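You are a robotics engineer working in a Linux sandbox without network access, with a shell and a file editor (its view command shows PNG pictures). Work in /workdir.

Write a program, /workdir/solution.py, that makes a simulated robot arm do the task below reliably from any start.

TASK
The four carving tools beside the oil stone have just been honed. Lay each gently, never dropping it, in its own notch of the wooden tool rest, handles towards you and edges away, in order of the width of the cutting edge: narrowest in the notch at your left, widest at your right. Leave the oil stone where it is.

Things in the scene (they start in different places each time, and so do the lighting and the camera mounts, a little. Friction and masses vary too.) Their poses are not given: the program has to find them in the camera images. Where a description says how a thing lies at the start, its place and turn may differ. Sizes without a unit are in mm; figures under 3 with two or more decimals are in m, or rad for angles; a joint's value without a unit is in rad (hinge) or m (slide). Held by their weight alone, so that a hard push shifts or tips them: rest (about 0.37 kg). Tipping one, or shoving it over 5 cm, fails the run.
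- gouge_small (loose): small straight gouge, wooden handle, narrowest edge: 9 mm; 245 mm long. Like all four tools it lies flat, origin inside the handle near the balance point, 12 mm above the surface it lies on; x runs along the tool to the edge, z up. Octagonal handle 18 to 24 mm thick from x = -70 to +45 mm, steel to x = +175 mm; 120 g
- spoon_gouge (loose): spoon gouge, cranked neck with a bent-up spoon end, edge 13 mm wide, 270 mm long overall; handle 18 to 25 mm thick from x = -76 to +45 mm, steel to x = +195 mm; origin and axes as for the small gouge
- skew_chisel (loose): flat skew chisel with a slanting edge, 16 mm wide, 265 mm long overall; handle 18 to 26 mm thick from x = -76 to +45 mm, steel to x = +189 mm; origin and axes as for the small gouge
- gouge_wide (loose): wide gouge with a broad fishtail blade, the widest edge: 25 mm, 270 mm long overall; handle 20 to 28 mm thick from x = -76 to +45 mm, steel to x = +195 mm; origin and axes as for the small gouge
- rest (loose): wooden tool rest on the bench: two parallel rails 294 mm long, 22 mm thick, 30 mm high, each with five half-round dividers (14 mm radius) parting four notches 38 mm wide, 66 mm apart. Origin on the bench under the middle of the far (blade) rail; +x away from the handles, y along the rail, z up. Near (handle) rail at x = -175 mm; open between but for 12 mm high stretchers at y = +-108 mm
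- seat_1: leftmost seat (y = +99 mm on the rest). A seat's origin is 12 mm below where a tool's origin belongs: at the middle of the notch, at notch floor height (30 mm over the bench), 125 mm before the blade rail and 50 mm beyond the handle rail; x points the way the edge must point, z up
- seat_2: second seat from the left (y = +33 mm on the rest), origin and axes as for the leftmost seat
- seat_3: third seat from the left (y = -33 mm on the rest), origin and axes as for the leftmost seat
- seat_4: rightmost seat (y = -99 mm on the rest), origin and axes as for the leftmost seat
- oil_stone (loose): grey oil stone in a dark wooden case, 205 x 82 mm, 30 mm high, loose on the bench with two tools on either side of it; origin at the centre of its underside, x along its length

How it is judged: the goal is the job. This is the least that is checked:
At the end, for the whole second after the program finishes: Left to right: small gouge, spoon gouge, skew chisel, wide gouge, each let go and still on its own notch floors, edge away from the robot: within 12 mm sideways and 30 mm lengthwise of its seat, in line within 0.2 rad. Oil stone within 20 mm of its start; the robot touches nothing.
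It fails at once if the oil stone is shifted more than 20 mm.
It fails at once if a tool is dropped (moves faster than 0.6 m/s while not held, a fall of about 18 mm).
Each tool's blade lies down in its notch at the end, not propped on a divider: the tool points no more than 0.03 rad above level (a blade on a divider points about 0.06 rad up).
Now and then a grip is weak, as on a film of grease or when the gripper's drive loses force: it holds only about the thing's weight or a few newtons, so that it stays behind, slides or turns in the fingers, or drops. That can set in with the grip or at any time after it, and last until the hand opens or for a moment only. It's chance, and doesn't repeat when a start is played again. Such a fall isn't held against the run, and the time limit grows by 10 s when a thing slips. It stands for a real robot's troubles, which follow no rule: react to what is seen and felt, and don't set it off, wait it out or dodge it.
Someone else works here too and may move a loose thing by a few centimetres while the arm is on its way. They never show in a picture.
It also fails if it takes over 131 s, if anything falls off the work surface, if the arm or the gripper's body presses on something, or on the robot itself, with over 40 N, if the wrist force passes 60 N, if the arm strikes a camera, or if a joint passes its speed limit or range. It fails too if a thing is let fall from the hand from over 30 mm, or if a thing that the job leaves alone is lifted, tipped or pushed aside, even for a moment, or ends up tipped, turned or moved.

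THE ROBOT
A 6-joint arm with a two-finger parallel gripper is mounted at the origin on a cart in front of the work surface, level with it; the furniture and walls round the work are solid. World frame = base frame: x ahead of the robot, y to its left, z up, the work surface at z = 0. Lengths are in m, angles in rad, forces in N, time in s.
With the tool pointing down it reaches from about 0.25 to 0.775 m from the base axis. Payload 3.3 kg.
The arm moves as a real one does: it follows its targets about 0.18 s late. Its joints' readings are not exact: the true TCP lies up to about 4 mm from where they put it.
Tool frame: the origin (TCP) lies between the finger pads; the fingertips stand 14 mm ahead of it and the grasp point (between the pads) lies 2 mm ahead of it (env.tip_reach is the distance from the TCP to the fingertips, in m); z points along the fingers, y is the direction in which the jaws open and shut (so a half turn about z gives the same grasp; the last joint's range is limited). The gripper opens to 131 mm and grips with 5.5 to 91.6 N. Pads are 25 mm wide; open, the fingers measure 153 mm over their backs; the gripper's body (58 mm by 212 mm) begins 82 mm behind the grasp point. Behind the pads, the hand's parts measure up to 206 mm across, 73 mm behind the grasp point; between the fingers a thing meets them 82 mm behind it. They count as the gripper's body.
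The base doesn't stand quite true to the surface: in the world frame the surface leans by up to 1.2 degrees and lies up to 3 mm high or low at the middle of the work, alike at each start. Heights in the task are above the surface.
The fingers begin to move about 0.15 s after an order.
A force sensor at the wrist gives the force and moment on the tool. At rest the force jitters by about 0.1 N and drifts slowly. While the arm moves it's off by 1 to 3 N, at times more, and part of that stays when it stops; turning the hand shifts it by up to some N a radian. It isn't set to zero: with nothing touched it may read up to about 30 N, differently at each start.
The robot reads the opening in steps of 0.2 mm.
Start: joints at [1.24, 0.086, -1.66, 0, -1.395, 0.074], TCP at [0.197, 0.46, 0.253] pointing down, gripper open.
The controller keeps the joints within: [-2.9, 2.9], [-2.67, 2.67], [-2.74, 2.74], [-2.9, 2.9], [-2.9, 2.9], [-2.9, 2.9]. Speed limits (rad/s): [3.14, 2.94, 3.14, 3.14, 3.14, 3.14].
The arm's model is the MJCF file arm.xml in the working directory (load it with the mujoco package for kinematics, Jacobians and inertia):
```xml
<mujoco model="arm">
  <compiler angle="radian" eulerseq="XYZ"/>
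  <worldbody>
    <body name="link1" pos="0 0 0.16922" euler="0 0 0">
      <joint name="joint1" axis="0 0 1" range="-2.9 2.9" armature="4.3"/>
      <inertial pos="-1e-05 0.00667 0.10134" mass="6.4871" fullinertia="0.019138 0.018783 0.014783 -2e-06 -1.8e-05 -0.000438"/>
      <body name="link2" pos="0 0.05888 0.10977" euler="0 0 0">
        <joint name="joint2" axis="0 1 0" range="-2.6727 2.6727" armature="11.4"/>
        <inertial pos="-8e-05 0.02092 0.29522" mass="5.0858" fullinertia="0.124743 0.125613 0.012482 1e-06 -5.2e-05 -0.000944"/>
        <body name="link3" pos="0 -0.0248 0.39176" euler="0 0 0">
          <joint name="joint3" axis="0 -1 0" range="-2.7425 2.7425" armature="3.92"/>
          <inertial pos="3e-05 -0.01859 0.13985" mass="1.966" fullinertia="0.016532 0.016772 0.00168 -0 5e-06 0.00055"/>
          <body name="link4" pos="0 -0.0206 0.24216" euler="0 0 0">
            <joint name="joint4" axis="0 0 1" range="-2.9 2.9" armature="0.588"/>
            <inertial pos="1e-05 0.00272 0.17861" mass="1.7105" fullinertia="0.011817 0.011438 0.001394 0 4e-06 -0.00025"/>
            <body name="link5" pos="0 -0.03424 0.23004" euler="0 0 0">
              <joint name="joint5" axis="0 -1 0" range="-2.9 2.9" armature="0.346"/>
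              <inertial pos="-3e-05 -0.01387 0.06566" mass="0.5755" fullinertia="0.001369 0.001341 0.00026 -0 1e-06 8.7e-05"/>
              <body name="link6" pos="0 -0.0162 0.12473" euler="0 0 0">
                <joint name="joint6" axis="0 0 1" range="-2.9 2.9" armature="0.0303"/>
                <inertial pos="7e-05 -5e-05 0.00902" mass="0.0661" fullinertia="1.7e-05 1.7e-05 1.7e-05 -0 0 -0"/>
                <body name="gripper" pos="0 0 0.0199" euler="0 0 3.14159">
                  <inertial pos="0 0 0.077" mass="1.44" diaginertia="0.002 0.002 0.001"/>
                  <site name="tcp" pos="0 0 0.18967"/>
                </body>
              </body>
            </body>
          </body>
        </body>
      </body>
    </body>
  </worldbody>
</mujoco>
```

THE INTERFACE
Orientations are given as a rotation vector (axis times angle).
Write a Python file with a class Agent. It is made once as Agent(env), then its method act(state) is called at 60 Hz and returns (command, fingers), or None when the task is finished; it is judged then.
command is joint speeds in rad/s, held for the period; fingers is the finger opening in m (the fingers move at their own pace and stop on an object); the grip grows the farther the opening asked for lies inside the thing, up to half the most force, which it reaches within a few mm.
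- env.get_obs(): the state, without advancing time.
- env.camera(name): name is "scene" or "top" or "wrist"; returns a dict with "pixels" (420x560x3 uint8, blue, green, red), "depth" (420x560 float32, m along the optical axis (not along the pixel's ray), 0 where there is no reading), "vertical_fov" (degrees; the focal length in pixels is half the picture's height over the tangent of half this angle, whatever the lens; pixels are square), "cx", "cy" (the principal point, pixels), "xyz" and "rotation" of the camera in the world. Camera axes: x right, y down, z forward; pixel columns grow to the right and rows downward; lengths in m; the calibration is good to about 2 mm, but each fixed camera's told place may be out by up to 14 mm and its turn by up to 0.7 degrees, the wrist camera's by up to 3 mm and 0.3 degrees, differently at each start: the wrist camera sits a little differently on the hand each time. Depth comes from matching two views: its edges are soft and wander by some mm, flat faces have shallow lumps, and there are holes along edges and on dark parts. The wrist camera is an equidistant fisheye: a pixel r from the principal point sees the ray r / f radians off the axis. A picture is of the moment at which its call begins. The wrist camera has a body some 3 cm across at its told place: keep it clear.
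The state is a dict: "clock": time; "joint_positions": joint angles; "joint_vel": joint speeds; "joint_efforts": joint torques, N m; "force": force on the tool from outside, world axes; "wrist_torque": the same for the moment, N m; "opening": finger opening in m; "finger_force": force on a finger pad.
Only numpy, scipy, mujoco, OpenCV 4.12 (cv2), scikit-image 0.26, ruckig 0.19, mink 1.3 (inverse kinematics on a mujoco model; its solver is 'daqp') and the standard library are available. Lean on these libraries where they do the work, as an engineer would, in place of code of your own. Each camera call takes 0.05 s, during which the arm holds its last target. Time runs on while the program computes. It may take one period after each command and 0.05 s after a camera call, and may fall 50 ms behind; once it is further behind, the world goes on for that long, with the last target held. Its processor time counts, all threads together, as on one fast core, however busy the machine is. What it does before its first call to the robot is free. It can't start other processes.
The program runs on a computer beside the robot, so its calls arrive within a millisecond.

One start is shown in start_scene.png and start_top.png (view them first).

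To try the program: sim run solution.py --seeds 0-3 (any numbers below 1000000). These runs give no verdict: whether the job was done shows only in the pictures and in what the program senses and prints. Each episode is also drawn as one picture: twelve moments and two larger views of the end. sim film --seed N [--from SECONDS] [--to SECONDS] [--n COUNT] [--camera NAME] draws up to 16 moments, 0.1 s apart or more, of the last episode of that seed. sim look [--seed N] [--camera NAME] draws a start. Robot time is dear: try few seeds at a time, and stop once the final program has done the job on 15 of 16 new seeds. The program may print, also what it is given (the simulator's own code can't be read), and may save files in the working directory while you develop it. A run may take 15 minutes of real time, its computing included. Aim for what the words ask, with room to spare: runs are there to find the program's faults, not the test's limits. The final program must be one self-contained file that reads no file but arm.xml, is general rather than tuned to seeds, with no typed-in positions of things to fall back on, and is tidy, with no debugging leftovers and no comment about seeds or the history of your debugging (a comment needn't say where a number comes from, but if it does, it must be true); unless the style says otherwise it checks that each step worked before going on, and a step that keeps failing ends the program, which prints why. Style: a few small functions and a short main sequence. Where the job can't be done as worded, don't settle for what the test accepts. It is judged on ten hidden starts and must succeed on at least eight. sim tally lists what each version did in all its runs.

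View /workdir/start_scene.png

View /workdir/start_top.png

```bash
cd /workdir; ls -la; cat arm.xml | head -5; sim --help; nproc
```

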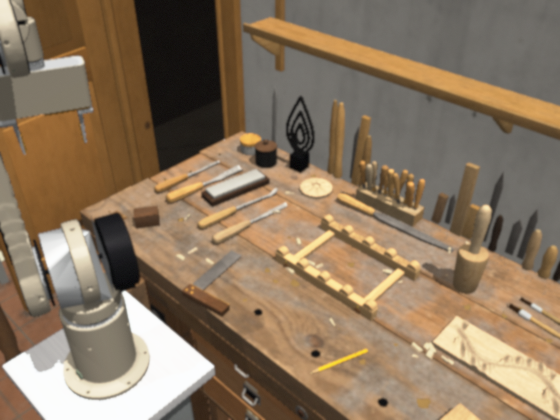

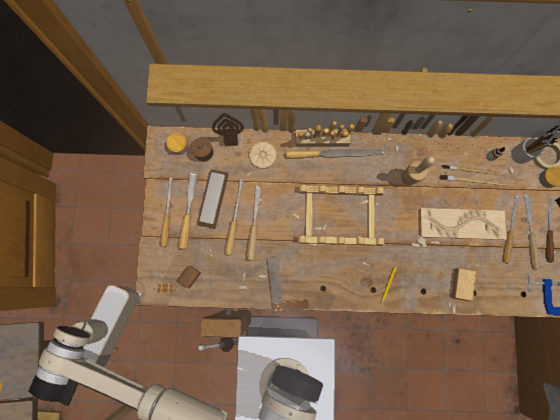

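```text
total 640
drwxr-xr-x  3 agent agent   4096 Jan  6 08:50 .
drwxr-xr-x 23 root  root    4096 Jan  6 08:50 ..
-rw-r--r--  1 agent agent   2087 Jan  1  1970 arm.xml
drwxr-xr-x  2 agent agent   4096 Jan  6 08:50 pics
-rw-r--r--  1 agent agent 307188 Jan  1  1970 start_scene.png
-rw-r--r--  1 agent agent 329458 Jan  1  1970 start_top.png
<mujoco model="arm">
  <compiler angle="radian" eulerseq="XYZ"/>
  <worldbody>
    <body name="link1" pos="0 0 0.16922" euler="0 0 0">
      <joint name="joint1" axis="0 0 1" range="-2.9 2.9" armature="4.3"/>
usage: sim [-h] {run,look,film,tally} ...

positional arguments:
  {run,look,film,tally}

options:
  -h, --help            show this help message and exit
4
```

```bash
cd /workdir; for c in run look film tally; do sim $c --help; done; ls pics; for s in 1 2 3; do sim look --seed $s --camera top; done; sim look --seed 1 --camera wrist; python -V
```

```text
usage: sim run [-h] [--seeds SEEDS] [--film] program

positional arguments:
  program

options:
  -h, --help     show this help message and exit
  --seeds SEEDS
  --film
usage: sim look [-h] [--seed SEED] [--camera CAMERA]

options:
  -h, --help       show this help message and exit
  --seed SEED
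  --camera CAMERA
usage: sim film [-h] [--seed SEED] [--from START] [--to STOP] [--n N]
                [--camera CAMERA]

options:
  -h, --help       show this help message and exit
  --seed SEED
  --from START
  --to STOP
  --n N
  --camera CAMERA
usage: sim tally [-h] [program]

positional arguments:
  program

options:
  -h, --help  show this help message and exit
picture: /workdir/pics/look_1.png
picture: /workdir/pics/look_2.png
picture: /workdir/pics/look_3.png
picture: /workdir/pics/look_4.png
Python 3.13.15
```

```bash
cd /workdir; python -c "
import cv2,numpy as np
ims=[cv2.imread(f'pics/look_{i}.png') for i in (1,2,3,4)]
print([i.shape for i in ims])
cv2.imwrite('m.png',np.vstack([np.hstack(ims[:2]),np.hstack(ims[2:])]))"
```

View /workdir/m.png

```text
[(420, 560, 3), (420, 560, 3), (420, 560, 3), (420, 560, 3)]
```

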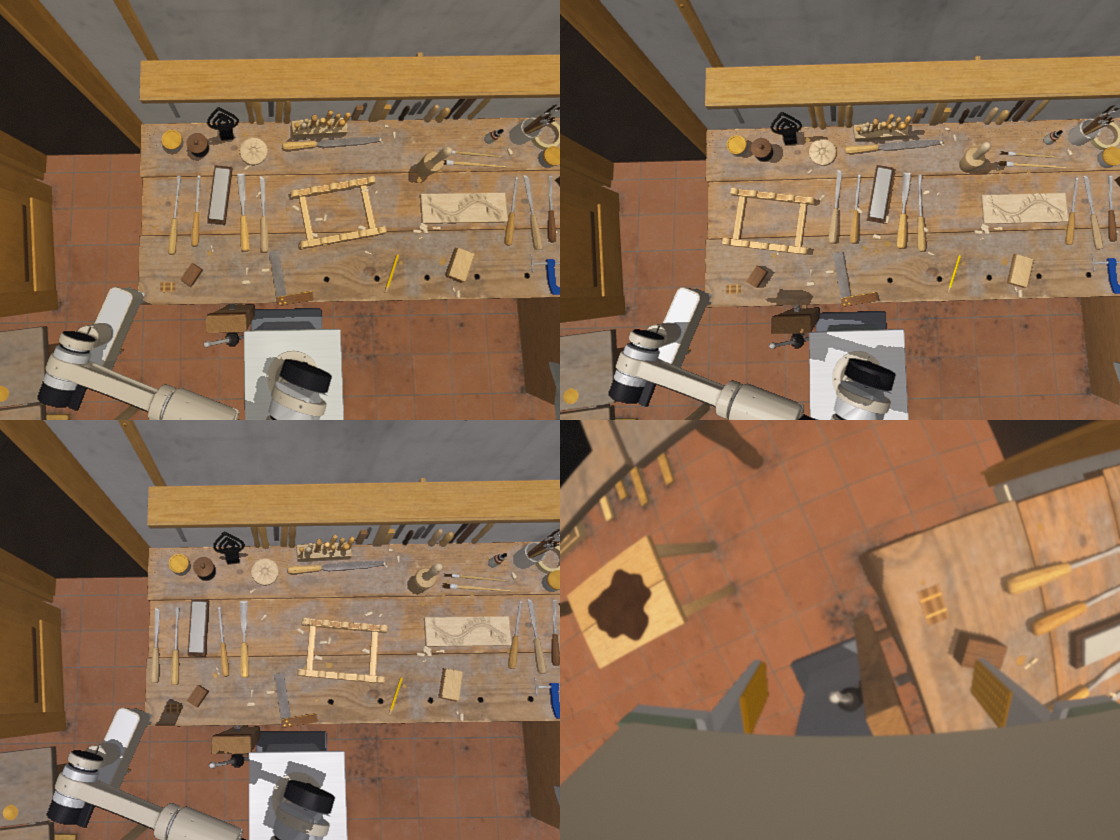

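```bash
cd /workdir; mkdir -p d; cat > probe.py <<'E'
import pickle,time,numpy as np
class Agent:
    def __init__(s,env): s.env=env
    def act(s,st):
        d={n:s.env.camera(n) for n in('top','scene','wrist')}; d['st']=st
        print(st, s.env.tip_reach,[a for a in dir(s.env) if a[0]!='_'])
        for n in('top','scene','wrist'): print(n,{k:v for k,v in d[n].items() if k not in('pixels','depth')})
        pickle.dump(d,open(f'd/p{time.time():.0f}.pkl','wb'))
E
sim run probe.py --seeds 1; ls d
```

```text
seed 1: ran (1.5 s, 0.05 s of it while the program computed)
  peaks (forces smoothed over 0.04 s; joint_speed as a share of its limit): {'wrist_N': 0.02, 'joint_speed': 0.0}
  printed:
    {'clock': 0.0, 'joint_positions': array([ 1.23999351e+00,  8.64919450e-02, -1.66079012e+00,  1.06496323e-04,
           -1.39520545e+00,  7.40012500e-02]), 'joint_vel': array([-0.00034382,  0.00030907, -0.00103921, -0.00028779,  0.00106418,
            0.00124694]), 'joint_efforts': array([  0.34417721, -21.95746862,  23.15449725,  -0.96953365,
             0.08617105,   0.04255606]), 'force': array([  2.85085407, -17.26101531,  -7.94807409]), 'wrist_torque': array([-0.17898378,  0.07682165, -0.21636859]), 'finger_force': 0.0, 'opening': 0.13124000000000002} 0.014 ['MotionError', 'camera', 'get_obs', 'tip_reach']
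    top {'vertical_fov': 50.16915105291794, 'cx': 277.7682286364257, 'cy': 213.39257471533438, 'xyz': array([0.29317595, 0.0753785 , 1.52091446]), 'rotation': array([-2.12551776,  2.16463975, -0.17693341])}
    scene {'vertical_fov': 40.90898614695177, 'cx': 277.2769863686089, 'cy': 211.9998932281509, 'xyz': array([-0.28378504, -0.74389579,  0.92865872]), 'rotation': array([-2.07213438,  0.87964826, -0.45542433])}
    wrist {'vertical_fov': 65.70646984690485, 'cx': 279.288643209086, 'cy': 208.09868605936518, 'xyz': array([0.20856769, 0.54451704, 0.42078118]), 'rotation': array([ 2.81145054, -0.57608598, -0.08003631])}
1 run
p1799225910.pkl
```

```bash
cd /workdir; cat > u.py <<'E'
import numpy as np,cv2,pickle,glob
from scipy.spatial.transform import Rotation as R
def cloud(c,fish=False):
    h,w=c['depth'].shape; f=h/2/np.tan(np.radians(c['vertical_fov'])/2)
    u,v=np.meshgrid((np.arange(w)-c['cx'])/f,(np.arange(h)-c['cy'])/f)
    if fish:
        r=np.hypot(u,v)+1e-9; k=np.tan(r)/r; u=u*k; v=v*k
    p=np.dstack([u,v,np.ones_like(u)])*c['depth'][...,None]
    return p@R.from_rotvec(c['rotation']).as_matrix().T+c['xyz']
def col(z,lo,hi): return cv2.applyColorMap(np.uint8(np.clip((z-lo)/(hi-lo),0,1)*255),cv2.COLORMAP_TURBO)
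E
python -c "
from u import *
d=pickle.load(open(glob.glob('d/p*')[0],'rb'))
o=[]
for n in('top','scene'):
  P=cloud(d[n]);a=col(P[...,2],-.02,.06);a[d[n]['depth']==0]=0
  o.append(cv2.resize(a,None,fx=2,fy=2,interpolation=0))
cv2.imwrite('m.png',np.vstack(o))
P=cloud(d['top'])
for v,u in[(130,145),(300,145),(300,500),(180,200),(250,175),(240,345),(185,335),(80,300),(165,430),(130,320),(270,460),(270,190),(320,230)]:print(v,u,P[v,u])
import mujoco
m=mujoco.MjModel.from_xml_path('arm.xml');D=mujoco.MjData(m);D.qpos=d['st']['joint_positions'];mujoco.mj_forward(m,D)
Rt=D.site_xmat[0].reshape(3,3);print(Rt,D.site_xpos);print(Rt.T@(d['wrist']['xyz']-D.site_xpos[0]),Rt.T@R.from_rotvec(d['wrist']['rotation']).as_matrix())
"
```

View /workdir/m.png

```text
130 145 [ 0.83876981  0.52274647 -0.00664376]
300 145 [0.29317595 0.0753785  1.52091446]
300 500 [0.29317595 0.0753785  1.52091446]
180 200 [ 0.65490125  0.32742649 -0.00992035]
250 175 [ 0.41220481  0.41031765 -0.0091955 ]
240 345 [ 0.43346197 -0.16608553  0.01621758]
185 335 [ 0.62586347 -0.14135467  0.00451898]
80 300 [ 0.82320811 -0.00254712  0.40451487]
165 430 [ 0.665124   -0.43944273  0.10500048]
130 320 [ 0.81345875 -0.09235587  0.03726679]
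270 460 [ 0.32606135 -0.54622611  0.01668477]
270 190 [0.34233457 0.35102198 0.03178316]
320 230 [ 0.17537673  0.22485529 -0.01859855]
[[ 3.93853197e-01  9.19173274e-01 -3.89825488e-04]
 [ 9.19172916e-01 -3.93853388e-01 -8.12281837e-04]
 [-9.00161845e-04 -3.83972321e-05 -9.99999594e-01]] [[0.19680673 0.45939098 0.25207579]]
[ 0.0827258  -0.02272331 -0.16877906] [[ 6.06029941e-04 -9.62326635e-01 -2.71895348e-01]
 [ 9.99999814e-01  5.63294470e-04  2.35224899e-04]
 [-7.32060400e-05 -2.71895440e-01  9.62326797e-01]]
```

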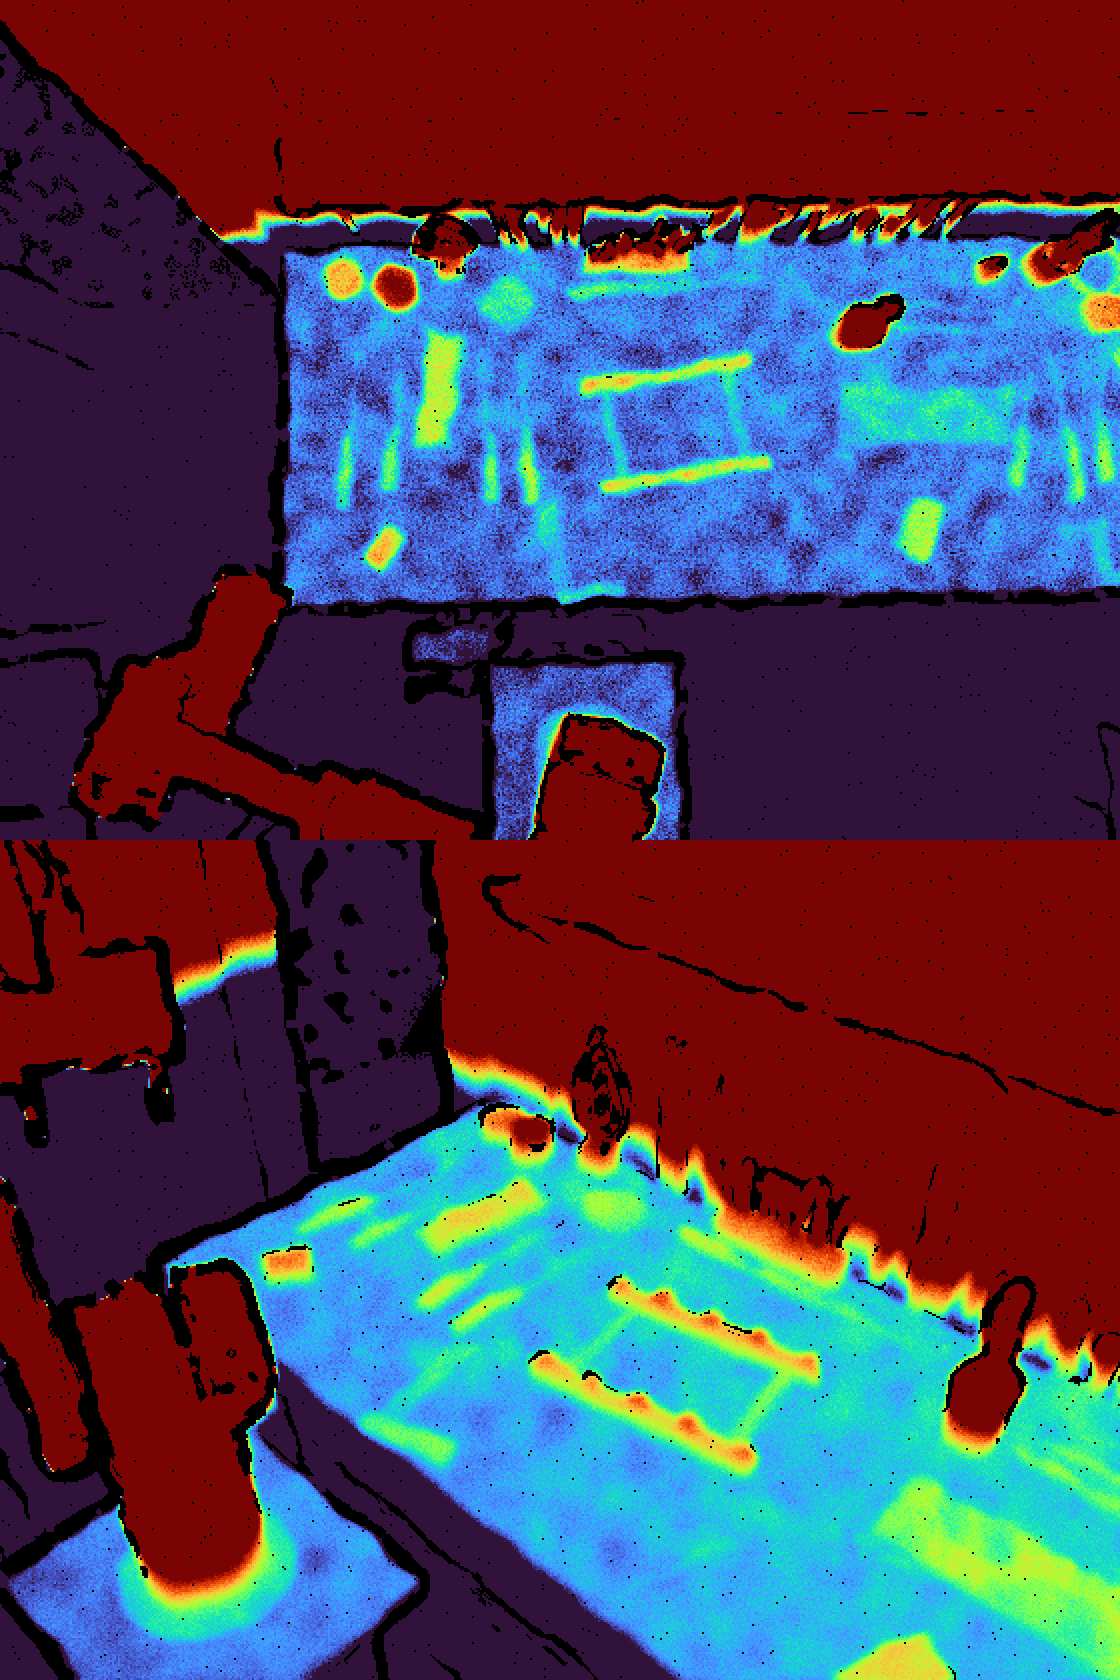

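```bash
cd /workdir; cat > probe.py <<'E'
import pickle,time,numpy as np,mujoco,mink,ruckig
from scipy.spatial.transform import Rotation
DT=1/60
def down(yaw,pitch=0): return Rotation.from_euler('ZYX',[yaw,pitch,np.pi]).as_matrix()
class Agent:
    def __init__(s,env):
        s.env=env; s.m=mujoco.MjModel.from_xml_path('arm.xml'); s.c=mink.Configuration(s.m)
        s.task=mink.FrameTask('tcp','site',1.,1.); s.g=s.main(); s.f=.06
    def act(s,st):
        s.st=st; v=next(s.g,None)
        return None if v is None else (v,s.f)
    def move(s,goal):
        o=ruckig.Ruckig(5,DT); i=ruckig.InputParameter(5); out=ruckig.OutputParameter(5)
        i.current_position=s.pose; i.target_position=goal; i.max_velocity=[.35]*3+[1.2]*2;i.max_acceleration=[1]*3+[3]*2;i.max_jerk=[6]*3+[20]*2
        while True:
            r=o.update(i,out); out.pass_to_input(i); s.pose=p=list(out.new_position)
            s.task.set_target(mink.SE3.from_rotation_and_translation(mink.SO3.from_matrix(down(p[3],p[4])),np.array(p[:3])))
            v=mink.solve_ik(s.c,[s.task],DT,'daqp',damping=1e-6); s.c.integrate_inplace(v,DT)
            yield v
            if r!=ruckig.Result.Working: break
        for k in range(40):
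            if k%8==0: print(k,np.round(s.st['joint_positions']-s.c.q,4),np.round(s.st['force'],1),s.st['opening'])
            yield np.zeros(6)
    def main(s):
        s.c.update(s.st['joint_positions']); T=s.c.get_transform_frame_to_world('tcp','site').as_matrix()
        s.pose=[*T[:3,3],np.arctan2(T[1,0],T[0,0]),0]
        d={'top':s.env.camera('top'),'w':[]}
        for g in [[.54,.27,.22,0,0],[.52,.38,.14,0,0],[.52,.17,.14,0,0],[.58,.17,.08,0,0],[.46,.17,.08,0,0],[.53,-.13,.16,0,0],[.47,-.1,.1,0,0]]:
            yield from s.move(g)
            d['w'].append((s.env.camera('wrist'),s.st,g))
        pickle.dump(d,open(f'd/w{time.time():.0f}.pkl','wb'))
E
sim run probe.py --seeds 1; python -c "
from u import *
d=pickle.load(open(sorted(glob.glob('d/w*'))[-1],'rb'))
o=[]
for c,st,g in d['w']:
  P=cloud(c,1);a=col(P[...,2],-.02,.05);a[c['depth']==0]=0
  o.append(np.hstack([c['pixels'],a]))
cv2.imwrite('m.png',np.vstack(o[:4]));cv2.imwrite('m2.png',np.vstack(o[4:]))"
```

View /workdir/m.png

View /workdir/m2.png

```text
seed 1: ran (13.55 s)
  peaks (forces smoothed over 0.04 s; joint_speed as a share of its limit): {'wrist_N': 1.91, 'joint_speed': 0.23}
  printed:
    0 [ 0.0149 -0.0134 -0.0112  0.0001  0.0026 -0.0097] [ -2.3 -17.4  -9.3] 0.06001000000000001
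    8 [ 0.0032 -0.0053 -0.0042  0.0001  0.0017 -0.0024] [ -3.1 -18.1  -8.3] 0.06001000000000001
    16 [ 0.0019 -0.0035 -0.0018  0.0001  0.001  -0.0006] [ -3.  -17.4  -7.4] 0.06001000000000001
    24 [ 0.0015 -0.0022 -0.0006  0.0001  0.0006 -0.0001] [ -3.3 -17.5  -7.9] 0.06001000000000001
    32 [ 0.0009 -0.0012 -0.0001  0.0001  0.0003 -0.    ] [ -3.2 -17.5  -8.1] 0.06001000000000001
    0 [-0.0099 -0.0056 -0.0024  0.0001 -0.0104 -0.0116] [ -3.3 -16.3  -8.8] 0.06001000000000001
    8 [-0.0019 -0.0011 -0.0016  0.0001 -0.003  -0.0027] [ -3.3 -17.2  -8. ] 0.06001000000000001
    16 [-0.0011 -0.0011 -0.0003  0.0001 -0.0009 -0.0005] [ -3.1 -17.6  -7.7] 0.06001000000000001
    24 [-0.001  -0.0011  0.0001  0.0001 -0.0003 -0.0001] [ -3.2 -17.7  -8.4] 0.06001000000000001
    32 [-0.0006 -0.0011  0.0003  0.0001 -0.0001  0.    ] [ -3.1 -17.7  -8.1] 0.06001000000000001
    0 [ 0.0154  0.007   0.0097 -0.0005 -0.0021  0.0158] [ -3.8 -19.5  -7.1] 0.06001000000000001
    8 [ 0.0041  0.0021  0.0034 -0.0005 -0.0004  0.0039] [ -2.6 -17.8  -7.7] 0.06001000000000001
    16 [ 0.0021  0.0013  0.0019 -0.0005 -0.      0.0009] [ -3.  -17.3  -8.2] 0.06001000000000001
    24 [ 0.0014  0.0006  0.0012 -0.0005  0.      0.0002] [ -3.2 -17.6  -8. ] 0.06001000000000001
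    32 [ 0.0008  0.0001  0.0008 -0.0005  0.      0.    ] [ -2.9 -17.5  -7.6] 0.06001000000000001
    0 [ 0.0031 -0.0208 -0.0169 -0.0005 -0.006   0.0039] [ -2.  -17.   -8.4] 0.06001000000000001
    8 [ 0.0004 -0.0046 -0.0049 -0.0005 -0.0015  0.0009] [ -2.9 -17.1  -8. ] 0.06001000000000001
    16 [ 0.0002 -0.004  -0.0018 -0.0005 -0.0004  0.0002] [ -3.4 -18.   -7.9] 0.06001000000000001
    24 [ 0.0002 -0.0033 -0.0006 -0.0005 -0.0001  0.    ] [ -3.1 -17.5  -8.3] 0.06001000000000001
    32 [ 0.0002 -0.0017 -0.0001 -0.0005 -0.     -0.    ] [ -3.3 -17.4  -8. ] 0.06001000000000001
    0 [-0.011   0.0173  0.0223 -0.0005 -0.005  -0.0079] [ -4.8 -16.7  -6.8] 0.06001000000000001
    8 [-0.0046  0.0045  0.0067 -0.0005 -0.0011 -0.0022] [ -3.1 -18.   -7.7] 0.06001000000000001
    16 [-0.0022  0.0031  0.0037 -0.0005 -0.0001 -0.0007] [ -3.4 -17.3  -7.9] 0.06001000000000001
    24 [-0.0011  0.002   0.0021 -0.0005  0.     -0.0002] [ -3.  -17.6  -7.6] 0.06001000000000001
    32 [-0.0004  0.0007  0.0013 -0.0005  0.     -0.0001] [ -3.1 -17.4  -7.9] 0.06001000000000001
    0 [ 0.0133 -0.0161 -0.0235  0.0004  0.0157  0.015 ] [ -2.3 -19.5  -6.4] 0.06001000000000001
    8 [ 0.0036 -0.0059 -0.005   0.0004  0.0047  0.0037] [ -2.5 -18.   -7.3] 0.06001000000000001
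    16 [ 0.0021 -0.0028 -0.0023  0.0004  0.0014  0.0008] [ -2.9 -17.7  -8. ] 0.06001000000000001
    24 [ 0.0014 -0.0018 -0.0011  0.0004  0.0006  0.0002] [ -2.9 -17.9  -7.9] 0.06001000000000001
    32 [ 0.0008 -0.0011 -0.0002  0.0004  0.0003  0.0001] [ -3.  -17.5  -7.9] 0.06001000000000001
    0 [-0.0113  0.0124  0.0266  0.0005 -0.0224 -0.0077] [ -4.2 -18.4  -8.9] 0.06001000000000001
    8 [-0.0047  0.0045  0.0075  0.0004 -0.0069 -0.0023] [ -3.8 -18.   -8.5] 0.06001000000000001
    16 [-0.0021  0.0021  0.0045  0.0004 -0.0023 -0.0007] [ -2.9 -17.5  -7.9] 0.06001000000000001
    24 [-0.0009  0.001   0.0026  0.0004 -0.001  -0.0003] [ -2.9 -17.8  -7.8] 0.06001000000000001
    32 [-0.0004  0.0003  0.0014  0.0004 -0.0005 -0.0001] [ -2.9 -17.9  -8.1] 0.06001000000000001
seed 1 drawn, picture: /workdir/pics/film_2_1.png
1 run
```

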